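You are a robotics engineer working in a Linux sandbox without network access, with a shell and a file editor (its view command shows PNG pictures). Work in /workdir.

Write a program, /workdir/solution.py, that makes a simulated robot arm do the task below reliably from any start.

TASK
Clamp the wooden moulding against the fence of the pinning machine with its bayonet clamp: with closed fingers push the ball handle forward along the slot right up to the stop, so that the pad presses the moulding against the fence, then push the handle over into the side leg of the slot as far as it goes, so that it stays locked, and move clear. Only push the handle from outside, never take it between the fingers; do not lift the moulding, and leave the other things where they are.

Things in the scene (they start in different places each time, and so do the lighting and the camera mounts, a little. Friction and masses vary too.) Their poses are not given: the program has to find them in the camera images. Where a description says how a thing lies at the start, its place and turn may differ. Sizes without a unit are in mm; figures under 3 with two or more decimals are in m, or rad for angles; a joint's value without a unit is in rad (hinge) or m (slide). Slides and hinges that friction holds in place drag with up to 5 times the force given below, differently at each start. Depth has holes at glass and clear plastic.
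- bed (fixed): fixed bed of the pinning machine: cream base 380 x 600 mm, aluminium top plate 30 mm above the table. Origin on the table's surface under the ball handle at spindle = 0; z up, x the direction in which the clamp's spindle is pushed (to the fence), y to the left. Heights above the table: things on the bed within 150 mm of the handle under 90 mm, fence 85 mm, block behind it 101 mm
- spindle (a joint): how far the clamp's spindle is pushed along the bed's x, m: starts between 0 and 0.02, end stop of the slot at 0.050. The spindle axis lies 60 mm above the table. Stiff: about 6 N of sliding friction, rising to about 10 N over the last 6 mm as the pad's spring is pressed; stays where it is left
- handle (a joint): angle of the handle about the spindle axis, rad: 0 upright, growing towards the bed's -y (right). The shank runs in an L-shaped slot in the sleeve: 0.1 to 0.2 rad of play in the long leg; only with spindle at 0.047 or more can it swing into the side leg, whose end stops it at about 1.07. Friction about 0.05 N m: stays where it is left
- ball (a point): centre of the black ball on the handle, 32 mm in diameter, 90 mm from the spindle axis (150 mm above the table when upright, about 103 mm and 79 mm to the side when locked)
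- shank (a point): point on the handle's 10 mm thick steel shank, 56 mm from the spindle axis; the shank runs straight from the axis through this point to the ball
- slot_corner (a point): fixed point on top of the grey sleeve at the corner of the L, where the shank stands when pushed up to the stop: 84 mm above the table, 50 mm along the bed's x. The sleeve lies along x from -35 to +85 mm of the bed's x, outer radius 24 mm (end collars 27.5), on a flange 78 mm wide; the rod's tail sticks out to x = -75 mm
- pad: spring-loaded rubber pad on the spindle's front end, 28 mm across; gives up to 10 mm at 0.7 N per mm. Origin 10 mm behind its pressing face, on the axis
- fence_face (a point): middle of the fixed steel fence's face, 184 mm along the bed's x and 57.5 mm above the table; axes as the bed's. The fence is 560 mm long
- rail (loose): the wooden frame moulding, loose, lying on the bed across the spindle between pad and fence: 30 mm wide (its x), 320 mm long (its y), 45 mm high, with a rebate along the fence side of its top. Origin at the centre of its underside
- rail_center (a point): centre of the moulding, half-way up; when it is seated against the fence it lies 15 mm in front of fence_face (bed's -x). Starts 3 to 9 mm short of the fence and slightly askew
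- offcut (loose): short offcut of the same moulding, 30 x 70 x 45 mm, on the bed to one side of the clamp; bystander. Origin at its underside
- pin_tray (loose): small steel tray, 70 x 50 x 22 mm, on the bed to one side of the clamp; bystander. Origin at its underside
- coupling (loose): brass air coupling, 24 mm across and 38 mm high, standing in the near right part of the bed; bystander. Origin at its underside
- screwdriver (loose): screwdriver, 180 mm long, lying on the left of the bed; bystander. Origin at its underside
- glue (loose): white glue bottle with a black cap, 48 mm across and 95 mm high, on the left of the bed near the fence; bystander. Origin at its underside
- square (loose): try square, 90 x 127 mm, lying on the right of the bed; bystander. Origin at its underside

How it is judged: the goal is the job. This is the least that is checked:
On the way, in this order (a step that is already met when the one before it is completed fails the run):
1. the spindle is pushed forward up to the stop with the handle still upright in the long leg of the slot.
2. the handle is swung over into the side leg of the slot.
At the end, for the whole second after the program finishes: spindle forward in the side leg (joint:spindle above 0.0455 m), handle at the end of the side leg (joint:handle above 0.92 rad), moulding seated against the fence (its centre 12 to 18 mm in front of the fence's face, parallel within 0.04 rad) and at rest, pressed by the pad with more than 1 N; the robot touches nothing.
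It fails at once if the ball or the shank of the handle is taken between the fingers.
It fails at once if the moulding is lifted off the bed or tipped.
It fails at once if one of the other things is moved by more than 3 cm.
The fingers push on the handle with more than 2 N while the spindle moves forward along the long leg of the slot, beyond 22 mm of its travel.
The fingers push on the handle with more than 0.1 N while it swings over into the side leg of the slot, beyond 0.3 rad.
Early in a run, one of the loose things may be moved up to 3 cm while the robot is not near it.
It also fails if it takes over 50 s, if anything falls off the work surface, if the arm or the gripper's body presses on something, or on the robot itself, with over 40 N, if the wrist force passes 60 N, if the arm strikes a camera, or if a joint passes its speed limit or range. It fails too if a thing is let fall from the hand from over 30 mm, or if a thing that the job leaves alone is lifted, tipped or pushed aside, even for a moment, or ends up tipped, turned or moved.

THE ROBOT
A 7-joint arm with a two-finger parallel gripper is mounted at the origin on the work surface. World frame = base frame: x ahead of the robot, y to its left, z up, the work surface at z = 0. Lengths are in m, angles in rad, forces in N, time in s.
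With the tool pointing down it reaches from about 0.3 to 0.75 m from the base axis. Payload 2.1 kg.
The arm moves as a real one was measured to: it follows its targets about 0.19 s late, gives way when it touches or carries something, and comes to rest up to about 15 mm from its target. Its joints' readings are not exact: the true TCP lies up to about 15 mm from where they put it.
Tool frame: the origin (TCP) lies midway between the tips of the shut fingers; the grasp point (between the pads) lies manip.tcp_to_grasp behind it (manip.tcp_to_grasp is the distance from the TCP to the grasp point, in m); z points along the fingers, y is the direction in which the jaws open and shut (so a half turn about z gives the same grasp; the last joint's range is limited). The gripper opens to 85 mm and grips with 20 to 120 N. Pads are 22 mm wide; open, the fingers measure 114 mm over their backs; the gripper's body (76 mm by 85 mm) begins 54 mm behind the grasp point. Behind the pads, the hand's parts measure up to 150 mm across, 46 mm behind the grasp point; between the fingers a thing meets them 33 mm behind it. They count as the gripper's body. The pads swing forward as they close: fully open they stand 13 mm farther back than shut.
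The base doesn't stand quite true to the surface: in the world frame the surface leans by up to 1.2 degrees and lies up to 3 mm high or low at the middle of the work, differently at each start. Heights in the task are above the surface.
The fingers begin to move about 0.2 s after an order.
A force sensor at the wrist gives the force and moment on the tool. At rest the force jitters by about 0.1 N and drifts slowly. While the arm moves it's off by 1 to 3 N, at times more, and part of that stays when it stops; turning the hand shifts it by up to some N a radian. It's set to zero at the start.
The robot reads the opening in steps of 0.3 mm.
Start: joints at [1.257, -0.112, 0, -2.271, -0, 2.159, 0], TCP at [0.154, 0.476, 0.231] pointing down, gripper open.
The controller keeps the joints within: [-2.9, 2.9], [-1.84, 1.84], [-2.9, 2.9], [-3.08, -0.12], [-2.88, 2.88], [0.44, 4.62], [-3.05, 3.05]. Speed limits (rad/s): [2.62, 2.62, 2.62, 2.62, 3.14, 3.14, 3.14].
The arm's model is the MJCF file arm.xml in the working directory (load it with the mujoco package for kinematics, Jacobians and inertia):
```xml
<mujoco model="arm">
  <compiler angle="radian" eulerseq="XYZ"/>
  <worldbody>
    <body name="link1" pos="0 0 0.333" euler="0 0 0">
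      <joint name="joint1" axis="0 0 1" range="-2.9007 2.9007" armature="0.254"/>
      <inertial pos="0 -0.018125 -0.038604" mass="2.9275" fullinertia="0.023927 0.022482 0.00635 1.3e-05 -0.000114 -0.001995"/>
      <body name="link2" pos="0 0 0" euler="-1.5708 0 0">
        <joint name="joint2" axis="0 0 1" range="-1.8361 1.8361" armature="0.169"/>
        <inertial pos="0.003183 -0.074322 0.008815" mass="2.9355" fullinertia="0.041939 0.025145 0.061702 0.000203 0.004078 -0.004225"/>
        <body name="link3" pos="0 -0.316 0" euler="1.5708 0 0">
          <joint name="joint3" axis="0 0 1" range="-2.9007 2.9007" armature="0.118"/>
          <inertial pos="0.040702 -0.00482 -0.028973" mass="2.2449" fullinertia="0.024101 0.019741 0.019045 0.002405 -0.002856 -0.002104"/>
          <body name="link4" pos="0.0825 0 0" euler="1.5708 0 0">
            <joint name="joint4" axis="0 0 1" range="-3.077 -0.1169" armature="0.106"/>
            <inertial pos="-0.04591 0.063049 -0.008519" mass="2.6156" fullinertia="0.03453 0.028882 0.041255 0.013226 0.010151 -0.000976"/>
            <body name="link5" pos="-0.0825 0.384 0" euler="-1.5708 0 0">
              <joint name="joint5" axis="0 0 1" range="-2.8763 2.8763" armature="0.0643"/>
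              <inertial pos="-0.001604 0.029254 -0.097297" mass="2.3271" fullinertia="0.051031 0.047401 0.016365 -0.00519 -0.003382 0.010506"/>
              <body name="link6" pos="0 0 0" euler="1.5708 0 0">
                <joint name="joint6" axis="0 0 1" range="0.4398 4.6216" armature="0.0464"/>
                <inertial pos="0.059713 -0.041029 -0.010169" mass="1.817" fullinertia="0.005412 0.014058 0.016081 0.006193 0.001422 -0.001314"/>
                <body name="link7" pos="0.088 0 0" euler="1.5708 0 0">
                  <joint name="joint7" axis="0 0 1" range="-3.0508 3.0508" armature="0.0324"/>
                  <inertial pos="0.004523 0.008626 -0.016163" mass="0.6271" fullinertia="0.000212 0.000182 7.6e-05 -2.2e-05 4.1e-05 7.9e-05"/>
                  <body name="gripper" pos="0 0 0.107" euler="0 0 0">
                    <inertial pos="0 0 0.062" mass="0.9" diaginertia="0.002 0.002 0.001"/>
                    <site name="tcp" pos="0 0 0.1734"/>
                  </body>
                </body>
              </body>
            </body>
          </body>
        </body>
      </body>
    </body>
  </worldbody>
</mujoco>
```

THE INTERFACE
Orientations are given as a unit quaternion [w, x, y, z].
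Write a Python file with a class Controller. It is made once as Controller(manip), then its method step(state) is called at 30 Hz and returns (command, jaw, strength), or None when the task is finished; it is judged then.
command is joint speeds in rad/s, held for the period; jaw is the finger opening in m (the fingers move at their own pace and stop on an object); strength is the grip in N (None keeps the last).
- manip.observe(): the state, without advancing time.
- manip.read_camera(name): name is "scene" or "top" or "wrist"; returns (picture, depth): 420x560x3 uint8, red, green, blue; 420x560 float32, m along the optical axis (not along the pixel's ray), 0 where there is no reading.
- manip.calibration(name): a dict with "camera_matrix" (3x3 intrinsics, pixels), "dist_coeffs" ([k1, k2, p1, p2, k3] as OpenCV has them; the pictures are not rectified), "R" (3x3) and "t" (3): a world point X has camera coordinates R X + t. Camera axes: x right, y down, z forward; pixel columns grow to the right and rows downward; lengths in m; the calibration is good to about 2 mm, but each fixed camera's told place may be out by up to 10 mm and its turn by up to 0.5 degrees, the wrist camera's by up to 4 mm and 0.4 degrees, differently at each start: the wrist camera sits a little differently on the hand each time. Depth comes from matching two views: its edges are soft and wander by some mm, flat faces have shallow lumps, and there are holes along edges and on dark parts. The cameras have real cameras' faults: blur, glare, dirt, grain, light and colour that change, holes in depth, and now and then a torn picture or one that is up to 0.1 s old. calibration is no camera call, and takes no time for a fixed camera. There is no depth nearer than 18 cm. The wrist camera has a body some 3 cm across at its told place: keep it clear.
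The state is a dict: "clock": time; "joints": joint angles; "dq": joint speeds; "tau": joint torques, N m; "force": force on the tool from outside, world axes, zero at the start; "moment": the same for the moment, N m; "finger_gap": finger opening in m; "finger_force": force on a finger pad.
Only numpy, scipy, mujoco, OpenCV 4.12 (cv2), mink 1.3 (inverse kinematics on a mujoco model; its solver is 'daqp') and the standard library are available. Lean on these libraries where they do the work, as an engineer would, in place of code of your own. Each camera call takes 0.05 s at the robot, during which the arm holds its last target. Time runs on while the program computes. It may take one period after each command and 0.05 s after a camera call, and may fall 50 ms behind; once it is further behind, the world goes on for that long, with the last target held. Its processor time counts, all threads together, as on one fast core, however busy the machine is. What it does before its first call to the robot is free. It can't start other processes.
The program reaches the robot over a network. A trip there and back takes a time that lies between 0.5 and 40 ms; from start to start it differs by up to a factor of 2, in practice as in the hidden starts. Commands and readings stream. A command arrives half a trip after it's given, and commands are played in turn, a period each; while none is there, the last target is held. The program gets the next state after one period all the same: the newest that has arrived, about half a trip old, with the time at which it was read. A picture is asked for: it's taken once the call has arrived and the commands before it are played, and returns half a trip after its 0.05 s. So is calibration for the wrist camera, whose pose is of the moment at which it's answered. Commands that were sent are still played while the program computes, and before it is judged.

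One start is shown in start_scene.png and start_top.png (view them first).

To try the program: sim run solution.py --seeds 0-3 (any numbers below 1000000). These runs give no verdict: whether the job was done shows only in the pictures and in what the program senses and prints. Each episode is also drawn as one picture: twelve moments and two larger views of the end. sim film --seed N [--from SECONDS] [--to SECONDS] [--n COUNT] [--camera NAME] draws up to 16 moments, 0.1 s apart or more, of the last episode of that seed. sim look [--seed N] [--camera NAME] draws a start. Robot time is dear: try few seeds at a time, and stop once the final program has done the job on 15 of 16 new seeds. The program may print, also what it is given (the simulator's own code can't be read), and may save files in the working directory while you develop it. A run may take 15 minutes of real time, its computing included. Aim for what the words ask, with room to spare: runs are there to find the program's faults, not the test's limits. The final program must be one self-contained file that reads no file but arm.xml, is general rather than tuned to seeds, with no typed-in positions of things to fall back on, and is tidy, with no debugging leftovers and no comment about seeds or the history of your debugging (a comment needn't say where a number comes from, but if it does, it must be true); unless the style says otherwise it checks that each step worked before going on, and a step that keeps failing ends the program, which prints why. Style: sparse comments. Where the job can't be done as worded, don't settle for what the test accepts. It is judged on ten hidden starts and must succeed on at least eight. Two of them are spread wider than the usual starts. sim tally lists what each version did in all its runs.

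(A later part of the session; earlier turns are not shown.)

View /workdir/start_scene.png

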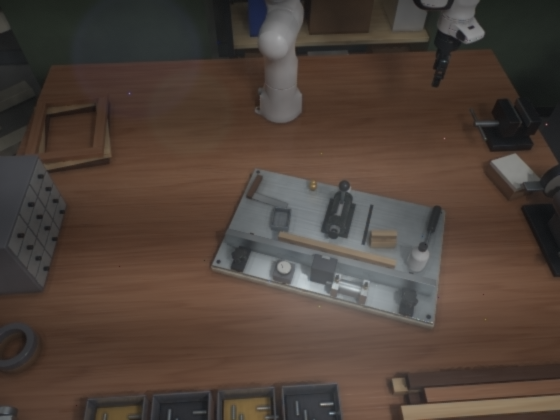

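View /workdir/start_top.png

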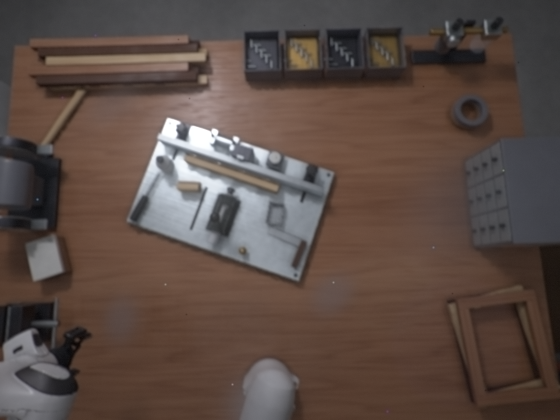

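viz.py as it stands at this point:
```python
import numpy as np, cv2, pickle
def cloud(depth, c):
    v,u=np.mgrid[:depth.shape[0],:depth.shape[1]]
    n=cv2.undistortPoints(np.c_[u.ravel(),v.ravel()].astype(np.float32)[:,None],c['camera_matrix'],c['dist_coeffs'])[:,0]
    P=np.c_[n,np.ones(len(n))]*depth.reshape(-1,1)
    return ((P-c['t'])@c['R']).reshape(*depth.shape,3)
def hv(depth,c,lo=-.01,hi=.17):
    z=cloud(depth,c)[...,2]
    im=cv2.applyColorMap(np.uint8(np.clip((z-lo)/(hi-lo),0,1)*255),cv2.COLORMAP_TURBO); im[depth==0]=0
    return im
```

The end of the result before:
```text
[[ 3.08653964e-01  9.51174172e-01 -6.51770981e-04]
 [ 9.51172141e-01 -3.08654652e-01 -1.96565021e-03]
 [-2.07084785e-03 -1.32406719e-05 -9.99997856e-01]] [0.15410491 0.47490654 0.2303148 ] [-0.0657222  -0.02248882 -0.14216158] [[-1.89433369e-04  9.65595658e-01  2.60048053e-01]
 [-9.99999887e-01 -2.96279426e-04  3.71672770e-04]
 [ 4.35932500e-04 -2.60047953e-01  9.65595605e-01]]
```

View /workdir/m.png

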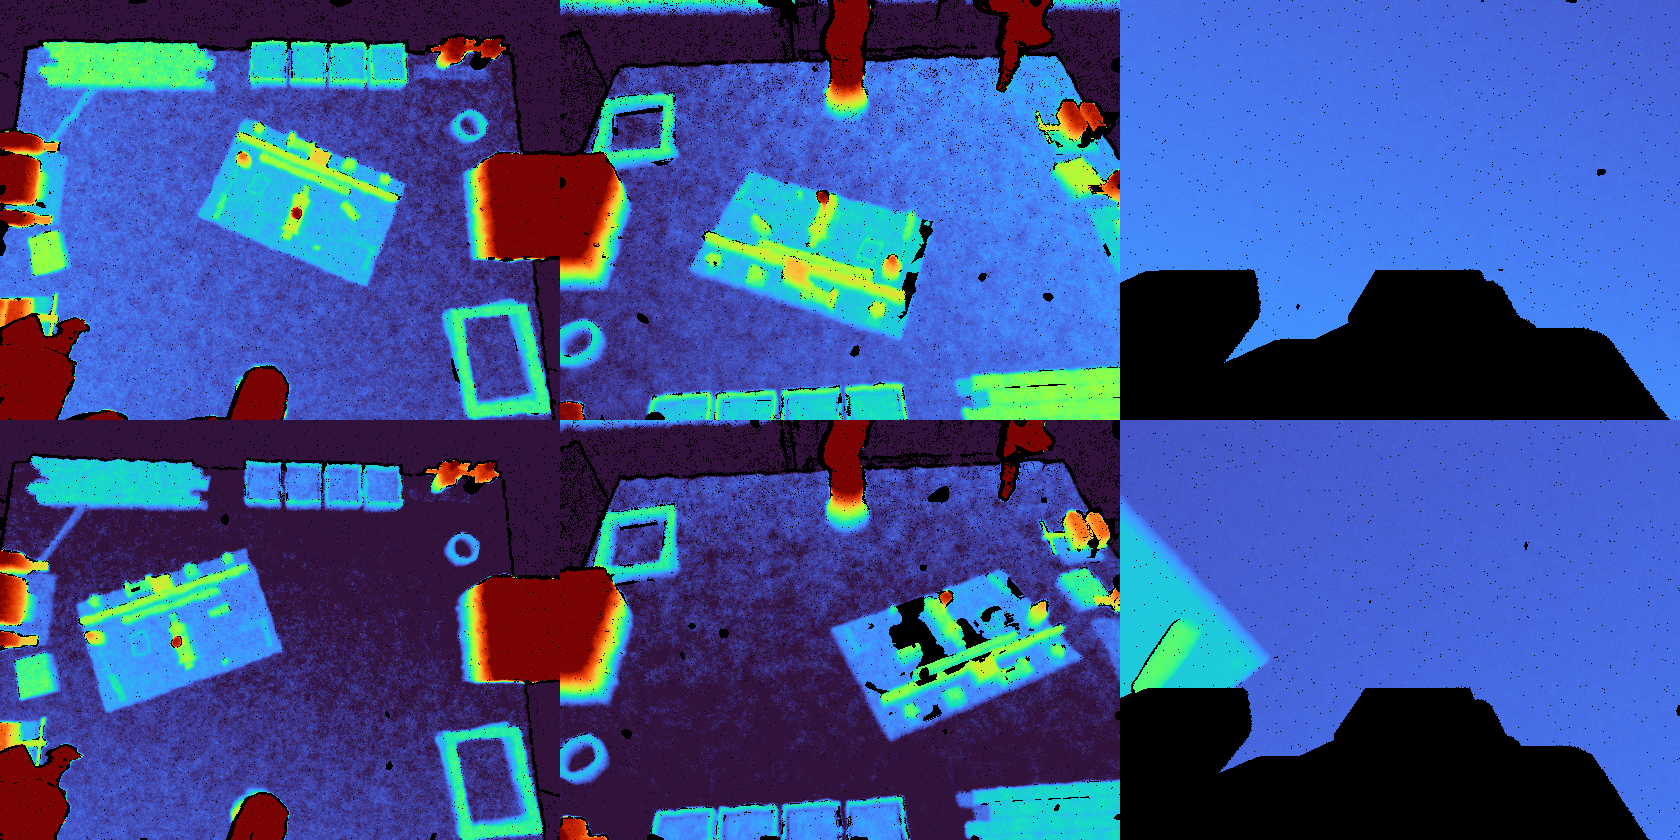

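```bash
cd /workdir; cat > t1.py <<'E'
from viz import *
from scipy.optimize import least_squares
out=[]
for k in (0,1):
    d=pickle.load(open(f'data/cap{k}.pkl','rb'))
    for n in ('top','scene'):
        dep=d[n][0][0][1]; P=cloud(dep,d[n][1])[dep>0]
        P=P[(P[:,0]>.15)&(P[:,0]<.95)&(abs(P[:,1])<.55)&(abs(P[:,2])<.25)]
        A=np.c_[P[:,:2],np.ones(len(P))]; m=P[:,2]<np.percentile(P[:,2],70)
        for t in (.015,.01,.008,.008):
            c=np.linalg.lstsq(A[m],P[m,2],rcond=None)[0]; h=P[:,2]-A@c; m=abs(h)<t
        b=P[(h>.135)&(h<.18)&(abs(P[:,1])<.4)&(P[:,0]<.75)]; b=np.median(b,0)
        f=P[(h>.07)&(h<.095)]; r=f[:,:2]-b[:2]
        ys=np.radians(np.arange(-45,45,.25)); sc=[np.histogram(r@[np.cos(y),np.sin(y)],np.arange(.15,.25,.01))[0].max() for y in ys]; y=ys[np.argmax(sc)]
        print(n,c,b,np.degrees(y))
        Q=(P[:,:2]-b[:2])@np.array([[np.cos(y),-np.sin(y)],[np.sin(y),np.cos(y)]])
        im=np.zeros((500,800,3),np.uint8); col=cv2.applyColorMap(np.uint8(np.clip((h+.01)/.18,0,1)*255)[:,None],cv2.COLORMAP_TURBO)[:,0]
        for i in np.argsort(h): cv2.circle(im,(int(400-Q[i,1]*1000),int(350-Q[i,0]*1000)),2,col[i].tolist(),-1)
        im[50::50]=255; im[:,::100]=255
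        out.append(im)
cv2.imwrite('m.png',np.vstack([np.hstack(out[:2]),np.hstack(out[2:])]))
E
python t1.py
```

View /workdir/m.png

```text
top [-0.00437538  0.01093758  0.00825143] [ 0.52582666 -0.0989833   0.16591695] -22.75
scene [-0.00428508  0.01744155  0.01307208] [ 0.52975644 -0.09880211  0.16395701] -23.0
top [-0.01781625  0.00620358  0.00270261] [0.49497588 0.24882395 0.15196206] 20.75
scene [-0.01475812  0.00227836  0.0014681 ] [0.51122187 0.23764302 0.14633725] 22.0
```

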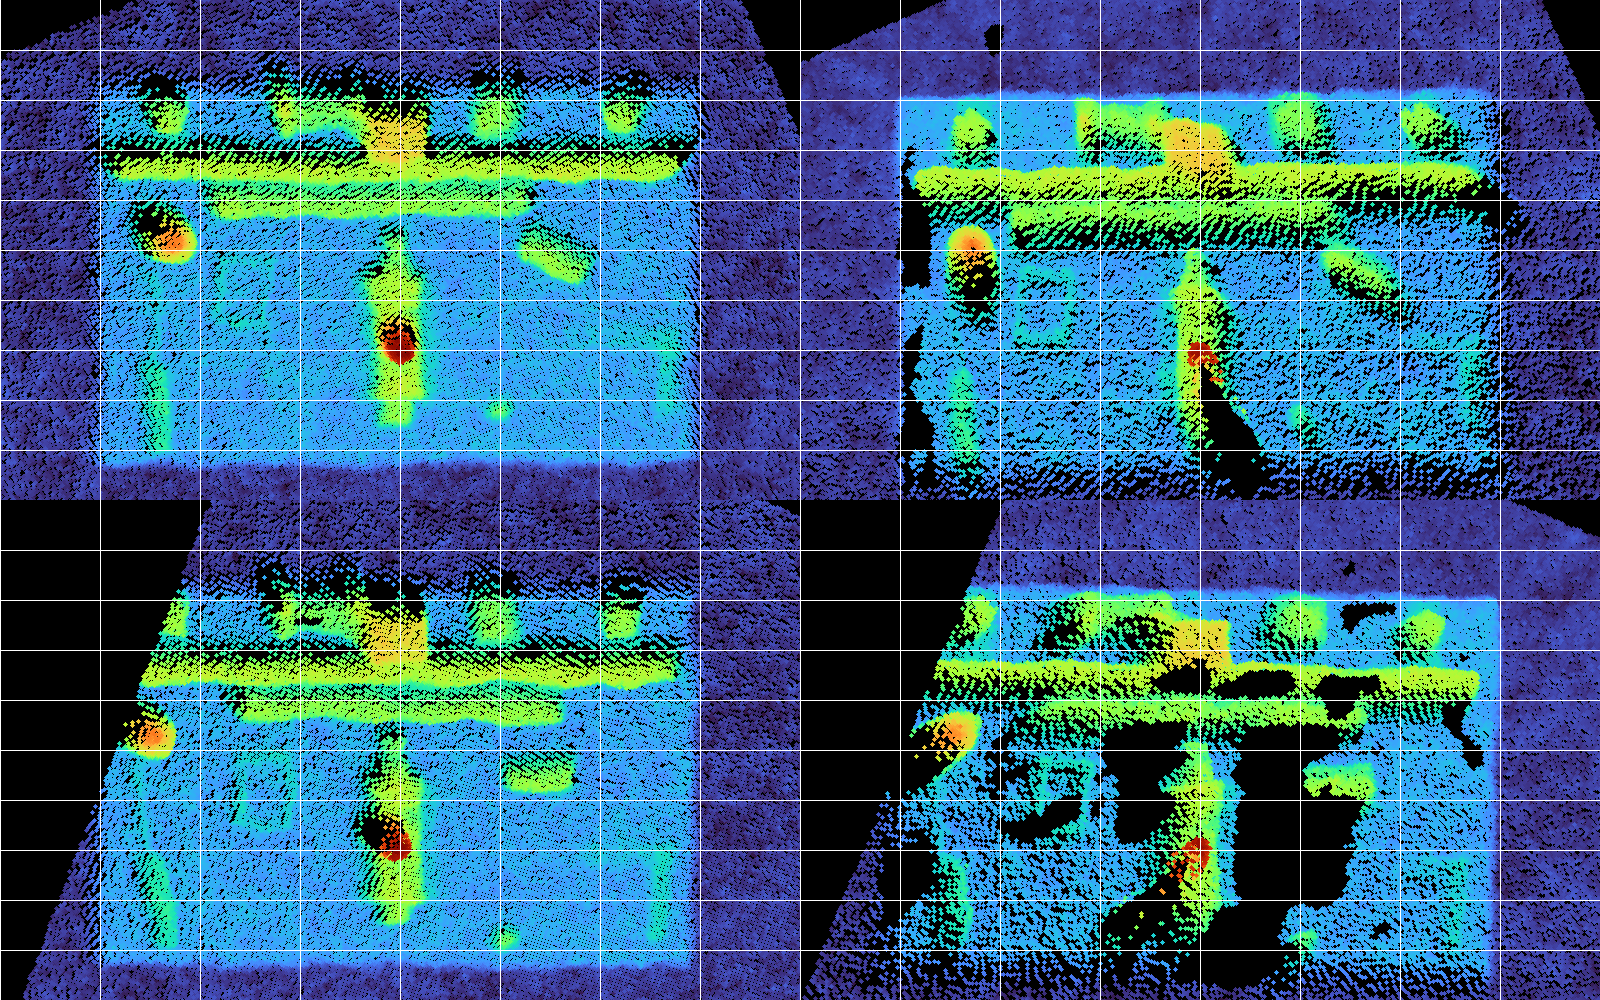

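```bash
cd /workdir; cat > base.py <<'E'
import cv2
import mink
import mujoco
import numpy as np
from scipy.optimize import least_squares
from scipy.spatial.transform import Rotation, Slerp

cv2.setNumThreads(1)
DT = 1 / 30
PLATE_Z = 0.030
FENCE_X, FENCE_Z = 0.184, 0.085

def rot(axis, angle):
    return Rotation.from_euler(axis, angle).as_matrix()

def rays(cal, shape=(420, 560)):
    v, u = np.mgrid[:shape[0], :shape[1]]
    pixels = np.stack([u, v], -1).astype(np.float32).reshape(-1, 1, 2)
    xy = cv2.undistortPoints(pixels, cal["camera_matrix"], cal["dist_coeffs"]).reshape(*shape, 2)
    return np.dstack([xy, np.ones(shape, np.float32)])

def fit_plane(points, inliers, bands):
    A = np.c_[points[:, :2], np.ones(len(points))]
    for band in bands:
        plane = np.linalg.lstsq(A[inliers], points[inliers, 2], rcond=None)[0]
        inliers = abs(points[:, 2] - A @ plane) < band
    return plane

def find_bed(clouds):
    cell = 0.005
    lo, size = np.array([-0.1, -0.8]), (240, 320)
    total, count = np.zeros(size), np.zeros(size)
    planes = []
    for P in clouds:
        P = P[(P[:, 0] > 0.15) & (P[:, 0] < 1.0) & (abs(P[:, 1]) < 0.7) & (abs(P[:, 2]) < 0.22)]
        T = P[(abs(P[:, 1]) < 0.55) & (P[:, 0] < 0.9)][::7]
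        plane = fit_plane(T, T[:, 2] < np.percentile(T[:, 2], 55), (0.015, 0.01, 0.008, 0.008))
        planes.append(plane)
        h = P[:, 2] - P[:, :2] @ plane[:2] - plane[2]
        i = np.ravel_multi_index(((P[:, :2] - lo) / cell).astype(int).T, size)
        total += np.bincount(i, np.clip(h, 0, 0.09), total.size).reshape(size)
        count += np.bincount(i, None, total.size).reshape(size)
    height = np.float32(cv2.GaussianBlur(total, (0, 0), 1) / (cv2.GaussianBlur(count, (0, 0), 1) + 1e-9))
    seen = np.float32(cv2.GaussianBlur(count, (0, 0), 1) > 0.05)
    x, y = np.mgrid[-30:62, -68:69] * cell
    model = np.zeros(x.shape, np.float32)
    for x0, x1, half, z in ((-0.11, 0.27, 0.3, PLATE_Z), (0.148, 0.178, 0.15, 0.07), (FENCE_X, 0.2, 0.28, FENCE_Z),
                            (0.2, 0.245, 0.03, 0.09), (-0.075, 0.085, 0.024, 0.08)):
        model[(x >= x0) & (x <= x1) & (abs(y) <= half)] = z
    model = cv2.GaussianBlur(model, (0, 0), 1)
    height = np.where(seen > 0, height, np.float32(PLATE_Z))
    best = (-1,)
    for yaw in np.arange(-60, 61, 2.0):
        M = cv2.getRotationMatrix2D((size[1] / 2, size[0] / 2), -yaw, 1)
        score = cv2.matchTemplate(cv2.warpAffine(height, M, size[::-1]), model, cv2.TM_CCOEFF_NORMED)
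        _, top, _, (c, r) = cv2.minMaxLoc(score)
        if top > best[0]:
            best = top, np.radians(yaw), cv2.invertAffineTransform(M) @ [c + 68, r + 30, 1]
    score, yaw, at = best
    xy = lo + (at[::-1] + 0.5) * cell
    return score, yaw, np.r_[xy, np.mean(planes, 0) @ [*xy, 1]]
E
python -c "
from base import *
import pickle,time
from viz import cloud
for k in (0,1):
    d=pickle.load(open(f'data/cap{k}.pkl','rb'))
    C=[cloud(d[n][0][0][1],d[n][1])[d[n][0][0][1]>0] for n in ('top','scene')]
    for c in (C,C[:1],C[1:]):
        t=time.time();print(find_bed(c),time.time()-t)
"
cat > cap2.py <<'E'
import sys; sys.path.insert(0,'/workdir')
E
cat base.py > cap2.py; cat >> cap2.py <<'E'
import pickle, os
class Controller:
    def __init__(s, m):
        s.m=m
        s.model=mujoco.MjModel.from_xml_path('arm.xml'); s.data=mujoco.MjData(s.model)
        s.cfg=mink.Configuration(s.model)
        s.task=mink.FrameTask('tcp','site',1.0,0.5,lm_damping=1e-3)
        s.post=mink.PostureTask(s.model,[0,0,2e-2,0,0,0,0])
        s.lim=[mink.ConfigurationLimit(s.model),mink.VelocityLimit(s.model,{f'joint{i}':1.6 for i in range(1,8)})]
        s.g=s.run(); s.log=[]; s.views=[]
    def fk(s,q):
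        s.data.qpos[:]=q; mujoco.mj_kinematics(s.model,s.data)
        return s.data.site_xpos[0].copy(), s.data.site_xmat[0].reshape(3,3).copy()
    def step(s, st):
        s.st=st
        r=next(s.g,None)
        if r is None:
            k=len([f for f in os.listdir('data') if f.startswith('v')])
            pickle.dump(dict(log=s.log,views=s.views,bed=s.bed),open(f'data/v{k}.pkl','wb')); return None
        s.log.append((st,s.cfg.q.copy(),s.p.copy()))
        return r,0.0,100
    def servo(s,p,R):
        s.p,s.R=p,R
        s.task.set_target(mink.SE3.from_rotation_and_translation(mink.SO3.from_matrix(R),p))
        v=mink.solve_ik(s.cfg,[s.task,s.post],DT,'daqp',damping=1e-6,limits=s.lim)
        s.cfg.integrate_inplace(v,DT); return v
    def move(s,p,R,T,w=1.2):
        p0=s.p; sl=Slerp([0,1],Rotation.from_matrix([s.R,R])); n=int(T/DT)
        for i in range(1,n+1):
            u=i/n; u=u**3*(10-15*u+6*u*u)
            yield s.servo(p0+(p-p0)*u,sl(u).as_matrix())
        for i in range(int(w/DT)): yield s.servo(p,R)
    def snap(s):
        s.views.append(([s.m.read_camera('wrist') for _ in range(3)],s.m.calibration('wrist'),s.st))
    def run(s):
        s.cfg.update(s.st['joints']); s.post.set_target(np.zeros(7)); s.p,s.R=s.fk(s.st['joints'])
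        C=[]
        for n in ('top','scene'):
            c=s.m.calibration(n); d=s.m.read_camera(n)[1]
            C.append(((rays(c)*d[...,None])[d>0]-c['t'])@c['R'])
        sc,yaw,o=s.bed=find_bed(C); print(s.bed)
        B=rot('z',yaw); A=B@np.diag([1,-1,-1.])
        yield from s.move(s.p+[0,0,.06],s.R,.7,0)
        yield from s.move(o+B@[.07,0,.28],A,3); s.snap()
        yield from s.move(s.p,rot('z',np.pi/2)@A,2); s.snap()
        yield from s.move(o+B@[-.04,0,.20],s.R,2); s.snap()
        yield from s.move(o+B@[.04,0,.20],s.R,4); s.snap()
E
sim run cap2.py --seeds 0;sim run cap2.py --seeds 1
```

```text
(0.9019700884819031, np.float64(-0.3839724354387525), array([ 0.51889067, -0.09040504,  0.00720241])) 0.09957695007324219
(0.904137909412384, np.float64(-0.3839724354387525), array([ 0.52352658, -0.09227807,  0.00503464])) 0.08741068840026855
(0.8877350091934204, np.float64(-0.3839724354387525), array([ 0.50774579, -0.09129489,  0.00936061])) 0.08870053291320801
(0.8934959173202515, np.float64(0.3490658503988659), array([ 0.48790375,  0.24726918, -0.00475435])) 0.09694409370422363
(0.8948360681533813, np.float64(0.3490658503988659), array([ 0.48619365,  0.25196764, -0.0044072 ])) 0.08826637268066406
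(0.868393063545227, np.float64(0.3490658503988659), array([ 0.48961385,  0.24257071, -0.00507807])) 0.08824610710144043
seed 0: ran (18.65 s, 0.09 s of it while the program computed)
  peaks (forces smoothed over 0.04 s; joint_speed as a share of its limit): {'wrist_N': 1.02, 'joint_speed': 0.46}
  printed:
    (0.9014928936958313, np.float64(-0.3839724354387525), array([ 0.51889067, -0.09040504,  0.00725973]))
seed 0 drawn, picture: /workdir/pics/film_3_0.png
1 run
seed 1: ran (18.64 s, 0.1 s of it while the program computed)
  peaks (forces smoothed over 0.04 s; joint_speed as a share of its limit): {'wrist_N': 1.04, 'joint_speed': 0.46}
  printed:
    (0.893096923828125, np.float64(0.3490658503988659), array([ 0.48790375,  0.24726918, -0.00495924]))
seed 1 drawn, picture: /workdir/pics/film_4_1.png
1 run
```

```bash
cd /workdir; cat > t2.py <<'E'
from viz import *
import mujoco
from scipy.spatial.transform import Rotation as Ro
m=mujoco.MjModel.from_xml_path('arm.xml');D=mujoco.MjData(m)
def fk(q):
    D.qpos[:]=q;mujoco.mj_kinematics(m,D);return D.site_xpos[0].copy(),D.site_xmat[0].reshape(3,3).copy()
rows=[]
np.set_printoptions(precision=1,suppress=True,linewidth=200)
for k in (0,1):
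    d=pickle.load(open(f'data/v{k}.pkl','rb'))
    rows.append(np.hstack([v[0][0][0][...,::-1] for v in d['views'][:3]]))
    rows.append(np.hstack([hv(v[0][0][1],v[1]) for v in d['views'][:3]]))
    for st,q,p in d['log'][::9]:
        a,Ra=fk(st['joints']);b,Rb=fk(q)
        if k==0 or st['clock']>12: print('%.2f'%st['clock'],p*1e3,(b-p)*1e3,(a-b)*1e3,np.degrees(Ro.from_matrix(Ra@Rb.T).as_rotvec()),(st['joints']-q)*1e3,st['force'],st['moment']*100,st['finger_gap'])
cv2.imwrite('m.png',np.vstack(rows))
E
python t2.py; python -c "import matplotlib"
```

View /workdir/m.png

View /workdir/pics/film_4_1.png

```text
0.00 [154.1 474.9 230.4] [-0. -0.  0.] [ 0.   0.  -0.1] [-0. -0.  0.] [-0.   0.1  0.  -0.1  0.   0.2 -0. ] [0. 0. 0.] [-0.3 -0.2 -0.4] 0.085255
0.50 [154.1 474.9 257.7] [-0. -0.  0.] [  0.1   0.2 -27.1] [ 0. -0.  0.] [  0.   29.   -0.  -41.2   0.   70.7  -0. ] [-0.  -0.3 -0.5] [-2.5  1.3  2. ] 0.07316
0.80 [154.1 474.9 289.9] [-0. -0.  0.] [  1.2   3.6 -31.1] [ 0.3 -0.1 -0. ] [ -0.   33.2  -0.  -47.    0.   84.8  -0. ] [-0.5  0.5 -0.5] [ 0.9 -1.   1. ] 0.02832
1.10 [155.9 472.4 290.3] [-0.  0. -0.] [-0.7  5.8 -3.1] [ 0.9 -0.3  0.4] [ 4.9  5.7 -0.  -5.7  0.1 27.2 -2. ] [-0.2 -0.1  0.3] [-2.8  1.   0.1] 0.0
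1.40 [172.3 449.9 290.2] [-0.  0. -0.] [-13.9  25.3  -3.6] [ 0.5 -0.2  3.4] [ 43.9  52.8  -0.   43.9  -0.   18.6 -16.1] [-0.5  1.5 -0.5] [4.  4.2 0.6] 0.0
1.70 [212.1 395.1 289.9] [-0.  0. -0.] [-27.7  54.3  -5.8] [0.  0.  7.4] [105.9 118.6  -2.7 102.5   0.2  16.4 -25.3] [-0.4  0.7 -0.4] [5.4 4.  0.6] 0.0
2.00 [274.3 309.4 289.5] [-0.  0. -0.] [-39.1  75.8  -3.9] [-0.   0.2 10.9] [185.1 125.4  -8.9 103.8   0.4  18.5 -13.7] [0.3 0.3 0.1] [ 5.5  0.7 -0.3] 0.0
2.30 [351.1 203.7 288.9] [-0. -0. -0.] [-46.7  85.2  -2. ] [ 0.3  0.2 12.5] [246.6  45.1 -15.2  32.8   0.5  13.3  13.6] [1.2 1.1 0.9] [ 2.4 -6.1 -1. ] 0.0
2.60 [430.6  94.3 288.4] [ 0.  -0.1 -0.1] [-55.3  79.9  -1.4] [ 0.5 -0.  12.1] [232.8 -87.6 -16.3 -81.9   0.5  -2.8   6.3] [ 1.6 -2.6 -0.4] [-4.9 -9.7 -1.4] 0.0
2.90 [500.6  -2.1 287.9] [ 0.  -0.  -0.1] [-60.9  65.3   2. ] [ 0.3 -0.3 11. ] [ 161.8 -178.2  -16.4 -174.6    0.3    1.6  -45.1] [ 3.  -3.4  0.6] [-7.6 -9.5 -2.2] 0.0
3.20 [551.  -71.4 287.5] [ 0. -0. -0.] [-47.2  45.6   0.6] [ 0.1 -0.3  8.5] [  93.6 -157.2  -16.4 -180.4    0.1   27.9  -70.9] [ 2.2 -4.1 -0.2] [-10.7 -14.2  -2.9] 0.0
3.50 [ 577.3 -107.7  287.3] [ 0. -0. -0.] [-23.6  21.6  -3.6] [-0.2 -0.9  4.7] [  46.6  -91.3  -16.4 -127.7    0.1   51.8  -51.5] [ 3.5 -3.4 -0.8] [-12.4 -14.2  -3.7] 0.0
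3.80 [ 583.7 -116.6  287.3] [-0.  0. -0.] [-6.1  2.9 -5.3] [-0.3 -0.9  1.5] [ 19.4 -30.  -16.5 -56.5   0.   42.9 -24. ] [ 2.8 -4.4  0.1] [-12.4 -14.2  -4.1] 0.0
4.10 [ 583.8 -116.6  287.3] [ 0. -0.  0.] [-0.7 -0.7 -4.2] [-0.3 -0.8  0.6] [ 14.9 -11.4 -16.2 -29.2  -0.   32.8 -12.1] [ 2.2 -3.7 -0.1] [ -7.6 -10.   -4. ] 0.0
4.40 [ 583.8 -116.6  287.3] [ 0. -0. -0.] [-0.5 -0.5 -3.6] [-0.3 -0.8  0.6] [ 15.  -11.3 -15.9 -27.7   0.   31.3 -10.6] [ 2.2 -3.4 -0. ] [ -7.7 -12.4  -3.5] 0.0
4.70 [ 583.8 -116.6  287.3] [ 0. -0. -0.] [-0.6 -0.5 -3.6] [-0.3 -0.8  0.5] [ 14.9 -11.3 -15.9 -27.7  -0.   31.2 -10.5] [ 2.2 -3.3 -0.2] [ -8.8 -12.9  -5.7] 0.0
5.00 [ 583.8 -116.6  287.3] [ 0.  0. -0.] [-0.6 -0.6 -3.6] [-0.3 -0.8  0.5] [ 14.9 -11.3 -16.  -27.7   0.   31.2 -10.5] [ 2.2 -3.4 -0.1] [ -8.6 -11.6  -3.7] 0.0
5.46 [ 583.8 -116.6  287.3] [ 0.  0. -0.] [-0.6 -0.5 -3.6] [-0.3 -0.8 -0.6] [ 14.9 -11.3 -16.  -27.6   0.   31.2  10.3] [ 2.2 -3.9 -0.2] [ -8.3 -11.4  -4.5] 0.0
5.76 [ 583.8 -116.6  287.3] [ 0.  0. -0.] [-0.3  0.7 -3.6] [-0.2 -0.8 -8.4] [ 14.9 -11.3 -13.9 -27.7   0.   31.2 148.3] [ 2.5 -3.8 -0. ] [ -7.1 -11.3  -4.4] 0.0
6.06 [ 583.8 -116.6  287.3] [ 0.  0. -0.] [-0.3  0.9 -3.6] [ -0.1  -0.8 -16.3] [ 14.9 -11.3 -13.6 -27.7  -0.   31.2 285.2] [ 2.8 -2.8 -0.2] [ -6.2 -11.   -4.1] 0.0
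6.36 [ 583.8 -116.6  287.3] [ 0.  0. -0.] [-0.3  0.9 -3.6] [ -0.1  -0.9 -19.6] [ 15.  -11.3 -13.5 -27.7   0.   31.2 343. ] [ 2.1 -2.2 -0.1] [-4.2 -8.  -3. ] 0.0
6.66 [ 583.8 -116.6  287.3] [ 0.  0. -0.] [-0.3  0.9 -3.6] [ -0.1  -0.8 -16.6] [ 14.9 -11.3 -13.5 -27.6   0.   31.2 290.5] [ 2.5 -0.5 -0. ] [-0.7 -5.2 -0.8] 0.0
6.96 [ 583.8 -116.6  287.3] [ 0.  0. -0.] [-0.5  0.9 -3.7] [-0.2 -0.8 -9. ] [ 14.9 -11.3 -13.6 -27.7  -0.   30.6 158. ] [ 0.1 -0.5  0.1] [-2.6  0.5  0.2] 0.0
7.26 [ 583.8 -116.6  287.3] [-0. -0. -0.] [-0.6  1.  -3.7] [-0.2 -0.8 -2.3] [ 15.  -11.3 -13.5 -27.6   0.   30.   41.3] [ 0.2  0.2 -0.4] [-2.2 -0.7 -1.3] 0.0
7.56 [ 583.8 -116.6  287.3] [-0.  0.  0.] [-0.7  1.  -3.8] [-0.2 -0.7 -1. ] [ 14.9 -11.3 -13.6 -27.7   0.   29.9  18.1] [ 0.5 -0.1 -0.2] [-2.5 -0.7 -0. ] 0.0
7.86 [ 583.8 -116.6  287.3] [ 0. -0.  0.] [-0.7  1.  -3.8] [-0.2 -0.7 -0.8] [ 14.9 -11.3 -13.5 -27.7   0.   29.9  16.3] [ 0.4 -0.  -0.3] [-2.7 -0.4 -1.1] 0.0
8.16 [ 583.8 -116.6  287.3] [0. 0. 0.] [-0.7  0.9 -3.7] [-0.2 -0.7 -0.8] [ 14.9 -11.3 -13.6 -27.6   0.   29.8  16.2] [ 0.5  0.  -0.2] [-3.1 -1.2 -0.5] 0.0
8.46 [ 583.8 -116.6  287.3] [ 0. -0.  0.] [-0.6  1.  -3.8] [-0.2 -0.7 -0.8] [ 14.9 -11.3 -13.5 -27.6   0.1  29.9  16.1] [ 0.7  0.2 -0.2] [-2.3 -1.9 -1.5] 0.0
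8.93 [ 580.2 -115.2  284.4] [-0.  0. -0.] [ 2.9 -0.5 -0.9] [-0.2 -0.7 -0.8] [ 13.7  -1.1 -13.5  -7.    0.   19.3  15. ] [ 0.5  0.  -0. ] [-3.6 -0.7 -1.1] 0.0
9.22 [ 564.8 -109.   272.4] [-0. -0. -0.] [16.1 -5.6  7.9] [-0.1 -0.4 -0.8] [  8.3  40.4 -12.5  71.2   0.  -24.    9.6] [-0.1 -0.3  0. ] [-2.9 -2.  -0.2] 0.0
9.53 [539.2 -98.6 252.2] [-0. -0. -0.] [ 25.1 -10.1   9.8] [ 0.2  1.3 -0.5] [ -1.4  87.6  -7.9 141.3  -0.  -76.4  -0.1] [ 0.6  0.1 -0.3] [-4.2 -6.9  0.8] 0.0
9.82 [511.3 -87.3 230.4] [-0. -0. -0.] [ 26.6 -12.   10.9] [ 0.3  1.5 -0.1] [-11.1  90.5  -2.2 145.4   0.  -81.9 -11.8] [ 0.8  0.1 -0.2] [-3.8 -3.9 -0.1] 0.0
10.12 [490.6 -79.  214.2] [-0. -0. -0.] [18.9 -9.6  6.4] [0.3 1.6 0.4] [-10.7  70.2  -1.8 106.4  -0.  -64.1 -19.1] [ 0.5  0.8 -0.8] [-1.9 -3.7 -0.2] 0.0
10.43 [482.3 -75.6 207.7] [-0. -0. -0.] [ 7.5 -5.5 -0.7] [0.3 1.5 0.4] [ -6.9  43.8  -1.7  54.6  -0.  -37.9 -16.3] [ 0.3  0.3 -0. ] [-2.  -1.6 -1.1] 0.0
10.72 [481.8 -75.4 207.3] [ 0. -0.  0.] [ 0.9 -3.5 -4.1] [0.2 1.4 0.4] [ -5.1  27.2  -1.8  25.3   0.  -23.  -14.3] [ 0.  -0.2  0.1] [-4.  -3.6  0.3] 0.0
11.03 [481.8 -75.4 207.3] [-0. -0. -0.] [ 0.6 -3.5 -3.9] [0.2 1.3 0.4] [ -5.1  25.1  -1.8  23.3  -0.  -21.8 -14.2] [0.  0.3 0.3] [-4.1 -4.2 -0.3] 0.0
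11.32 [481.8 -75.4 207.3] [ 0. -0.  0.] [ 0.6 -3.5 -3.9] [0.2 1.3 0.4] [ -5.1  25.1  -1.8  23.3  -0.  -21.8 -14.1] [-0.   0.2  0.1] [-2.2 -4.3  0.8] 0.0
11.62 [481.8 -75.4 207.3] [0. 0. 0.] [ 0.6 -3.5 -3.9] [0.2 1.3 0.4] [ -5.1  25.1  -1.8  23.2   0.  -21.7 -14.1] [-0.   0.1  0.3] [-3.6 -3.5 -0.7] 0.0
12.08 [481.8 -75.4 207.3] [-0. -0. -0.] [ 0.6 -3.4 -3.9] [0.2 1.3 0.4] [ -5.1  25.   -1.7  23.2   0.  -21.7 -14.1] [ 0.  -0.   0.2] [-2.8 -3.7  0.5] 0.0
12.38 [482.6 -75.7 207.3] [-0. -0. -0.] [-0.2 -3.2 -3.9] [0.2 1.3 0.4] [ -4.7  22.7  -1.8  20.5   0.  -21.3 -13.7] [0.1 0.4 0.2] [-4.1 -2.8  0.5] 0.0
12.68 [485.2 -76.8 207.3] [-0. -0. -0.] [-2.5 -2.1 -3.8] [0.2 1.3 0.4] [ -3.4  14.7  -1.8  11.5  -0.  -19.3 -12.5] [ 0.2  0.2 -0.1] [-4.4 -5.1 -1.4] 0.0
12.98 [490.1 -78.8 207.3] [-0. -0. -0.] [-6.8 -0.3 -3.6] [0.2 1.1 0.4] [ -1.   -0.2  -1.8  -5.6   0.  -14.7 -10. ] [0.2 0.  0.3] [-2.3 -2.9 -0. ] 0.0
13.28 [497.4 -81.7 207.3] [-0. -0. -0.] [-12.4   2.5  -2.5] [0.2 0.9 0.4] [  2.5 -22.   -1.7 -28.7   0.   -9.   -6.6] [-0.2 -0.4 -0.3] [-4.9  0.1  0.4] 0.0
13.58 [506.4 -85.4 207.3] [-0. -0. -0.] [-14.8   5.   -0.3] [0.1 0.5 0.4] [  6.7 -37.1  -1.8 -42.4  -0.   -4.1  -2.5] [-0.  0.  0.] [-3.4 -2.   0.2] 0.0
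13.88 [516.6 -89.5 207.3] [-0. -0. -0.] [-14.8   7.   -1. ] [0.1 0.4 0.4] [ 10.2 -38.8  -1.8 -47.8   0.    2.2   2.1] [-0.4  0.2 -0.3] [-2.  -1.6 -1.3] 0.0
14.18 [526.9 -93.7 207.3] [-0. -0. -0.] [-13.9   6.9  -1.4] [0.  0.1 0.1] [ 10.2 -38.5  -1.7 -50.5   0.    9.4   6.4] [-0.1  0.2  0.3] [-5.  -0.7  0.4] 0.0
14.48 [536.6 -97.5 207.3] [-0. -0. -0.] [-12.1   6.7  -1.6] [-0.  -0.1 -0.1] [ 10.1 -36.5  -1.7 -50.9  -0.   16.8  10.4] [-0.1  0.2  0.2] [-2.5  0.5  0.2] 0.0
14.78 [ 544.7 -100.8  207.3] [-0. -0. -0.] [-9.6  6.2 -2.1] [-0.1 -0.4 -0.3] [  9.8 -32.2  -1.7 -48.6   0.1  23.7  13.6] [0.1 0.2 0.3] [-2.6  0.4  0.3] 0.0
15.08 [ 550.7 -103.2  207.3] [-0. -0. -0.] [-6.8  5.5 -2.5] [-0.1 -0.6 -0.5] [  9.2 -26.4  -1.8 -43.9   0.   29.   15.9] [-0.4  0.5  0.2] [-3.4  1.3  0.3] 0.0
15.38 [ 554.3 -104.7  207.3] [-0. -0. -0.] [-4.   4.6 -2.7] [-0.2 -0.8 -0.6] [  8.6 -20.1  -1.8 -37.5  -0.   32.2  17.2] [-0.2 -0.4 -0.3] [-3.2  0.5 -0. ] 0.0
15.68 [ 555.8 -105.3  207.3] [-0. -0. -0.] [-2.1  4.  -2.9] [-0.2 -0.8 -0.7] [  8.1 -14.5  -1.8 -30.8   0.   31.3  17.8] [ 0.9  0.2 -0.2] [-3.2  1.   0.7] 0.0
15.98 [ 556.  -105.4  207.3] [-0.  0. -0.] [-1.   3.7 -2.9] [-0.2 -0.8 -0.7] [  7.9 -11.2  -1.8 -26.4   0.   30.   17.9] [ 0.2  0.6 -0.3] [-0.6  0.3  0.3] 0.0
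16.28 [ 556.  -105.4  207.3] [-0.  0.  0.] [-0.8  3.6 -2.8] [-0.2 -0.8 -0.7] [  7.9 -10.8  -1.8 -25.7   0.   29.6  17.8] [-0.2  0.5 -0.3] [-1.9  1.4 -1.3] 0.0
16.58 [ 556.  -105.4  207.3] [0. 0. 0.] [-0.8  3.6 -2.9] [-0.2 -0.8 -0.7] [  7.9 -10.8  -1.8 -25.7   0.   29.6  17.9] [0.  0.4 0. ] [-1.4  2.2 -0.2] 0.0
16.88 [ 556.  -105.4  207.3] [ 0. -0.  0.] [-0.8  3.6 -2.8] [-0.2 -0.8 -0.7] [  7.9 -10.8  -1.8 -25.6   0.   29.6  17.9] [ 0.2  0.4 -0.1] [-1.6  0.  -0.8] 0.0
12.08 [450.3 233.6 195. ] [-0. -0. -0.] [ 2.6 -2.6 -4.1] [-0.6  1.2  0.1] [ -5.2  24.7  -1.8  23.7   0.  -22.2  -7.9] [ 1.4  1.1 -0.2] [-3.2 -5.7 -2.8] 0.0
12.38 [451.1 233.9 195. ] [-0. -0. -0.] [ 1.9 -2.9 -4.1] [-0.6  1.2  0. ] [ -5.   22.4  -1.9  20.9  -0.  -21.7  -7.7] [ 1.3  1.1 -0.2] [-3.3 -5.9 -2.6] 0.0
12.68 [453.8 234.8 195. ] [-0. -0. -0.] [-0.5 -3.8 -4.1] [-0.6  1.1  0.1] [ -4.3  14.5  -1.8  11.5  -0.  -19.2  -7. ] [1.2 1.3 0.2] [-3.2 -6.1 -2.4] 0.0
12.98 [458.8 236.7 195. ] [-0. -0. -0.] [-5.  -5.3 -3.8] [-0.5  1.   0.1] [ -3.   -0.4  -1.8  -6.5  -0.  -13.9  -5.7] [ 1.3  1.2 -0.1] [-5.1 -5.8 -1.8] 0.0
13.28 [466.1 239.3 195. ] [-0. -0. -0.] [-10.7  -7.2  -2.4] [-0.4  0.8  0.1] [ -1.1 -22.   -1.8 -30.1  -0.   -7.5  -3.8] [1.3 1.8 0.1] [-3.5 -3.7 -2.3] 0.0
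13.58 [475.3 242.7 195. ] [-0. -0. -0.] [-13.6  -7.3  -0.1] [-0.2  0.4  0. ] [  1.2 -37.5  -1.8 -44.9   0.   -0.8  -1.5] [ 0.1  1.  -0.1] [-4.7 -3.9 -1.2] 0.0
13.88 [485.6 246.4 195. ] [-0. -0. -0.] [-14.3  -6.1  -0.9] [-0.1  0.2  0.1] [  3.7 -39.1  -1.8 -51.1  -0.    7.5   1. ] [ 1.   0.9 -0.1] [-5.9 -3.3 -0.9] 0.0
14.18 [496.1 250.2 195. ] [-0. -0. -0.] [-13.8  -4.4  -1.3] [ 0.  -0.1  0. ] [  6.1 -39.   -1.8 -54.5   0.   16.8   3.4] [2.  0.9 0.7] [-4.4 -2.9 -1.4] 0.0
14.48 [505.8 253.8 195. ] [-0. -0. -0.] [-12.4  -2.7  -1.7] [ 0.2 -0.4  0. ] [  7.5 -37.   -1.8 -55.5   0.   26.1   5.5] [ 0.3  1.7 -0.6] [-4.7 -2.3  0.2] 0.0
14.78 [514.  256.8 195. ] [-0. -0. -0.] [-9.8 -1.6 -2.2] [ 0.3 -0.7 -0.1] [  7.1 -32.8  -1.9 -53.5  -0.   34.5   7.3] [1.  0.9 0. ] [-5.5 -2.8 -1.9] 0.0
15.08 [520.1 259.  195. ] [-0. -0. -0.] [-7.7 -0.7 -2.5] [ 0.4 -0.8 -0.2] [  6.7 -27.2  -1.9 -47.6  -0.   35.7   8.5] [0.9 0.8 0.2] [-6.6 -1.4 -1.4] 0.0
15.38 [523.8 260.3 195. ] [-0. -0. -0.] [-5.7  0.1 -2.5] [ 0.4 -0.8 -0.3] [  6.3 -21.1  -1.8 -39.5  -0.   33.4   9.3] [1.3 0.8 0.1] [-6.2 -0.7 -1.2] 0.0
15.68 [525.3 260.9 195. ] [-0. -0. -0.] [-3.9  0.8 -2.6] [ 0.4 -0.7 -0.3] [  6.  -15.4  -1.8 -32.    0.   31.1   9.7] [ 0.6  1.4 -0.4] [-5.7 -1.1 -0.9] 0.0
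15.98 [525.5 260.9 195. ] [-0.  0. -0.] [-2.8  1.2 -2.6] [ 0.4 -0.7 -0.3] [  5.9 -11.9  -1.8 -27.3   0.   29.7   9.7] [ 0.4  1.3 -0.2] [-5.6 -0.6 -1.1] 0.0
16.28 [525.5 260.9 195. ] [-0. -0. -0.] [-2.7  1.3 -2.6] [ 0.4 -0.7 -0.3] [  5.9 -11.5  -1.8 -26.6   0.   29.3   9.7] [ 0.3  1.  -0.3] [-7.3 -0.6 -0.7] 0.0
16.58 [525.5 260.9 195. ] [ 0. -0. -0.] [-2.6  1.3 -2.6] [ 0.4 -0.7 -0.3] [  5.8 -11.5  -1.8 -26.5   0.   29.3   9.7] [ 0.3  1.1 -0.1] [-6.2 -1.1 -0.7] 0.0
16.88 [525.5 260.9 195. ] [ 0. -0.  0.] [-2.7  1.3 -2.6] [ 0.4 -0.7 -0.3] [  5.9 -11.5  -1.8 -26.6   0.   29.3   9.7] [ 0.3  0.9 -0.2] [-5.9 -1.2 -0.2] 0.0
Traceback (most recent call last):
  File "<string>", line 1, in <module>
    import matplotlib
ModuleNotFoundError: No module named 'matplotlib'
```

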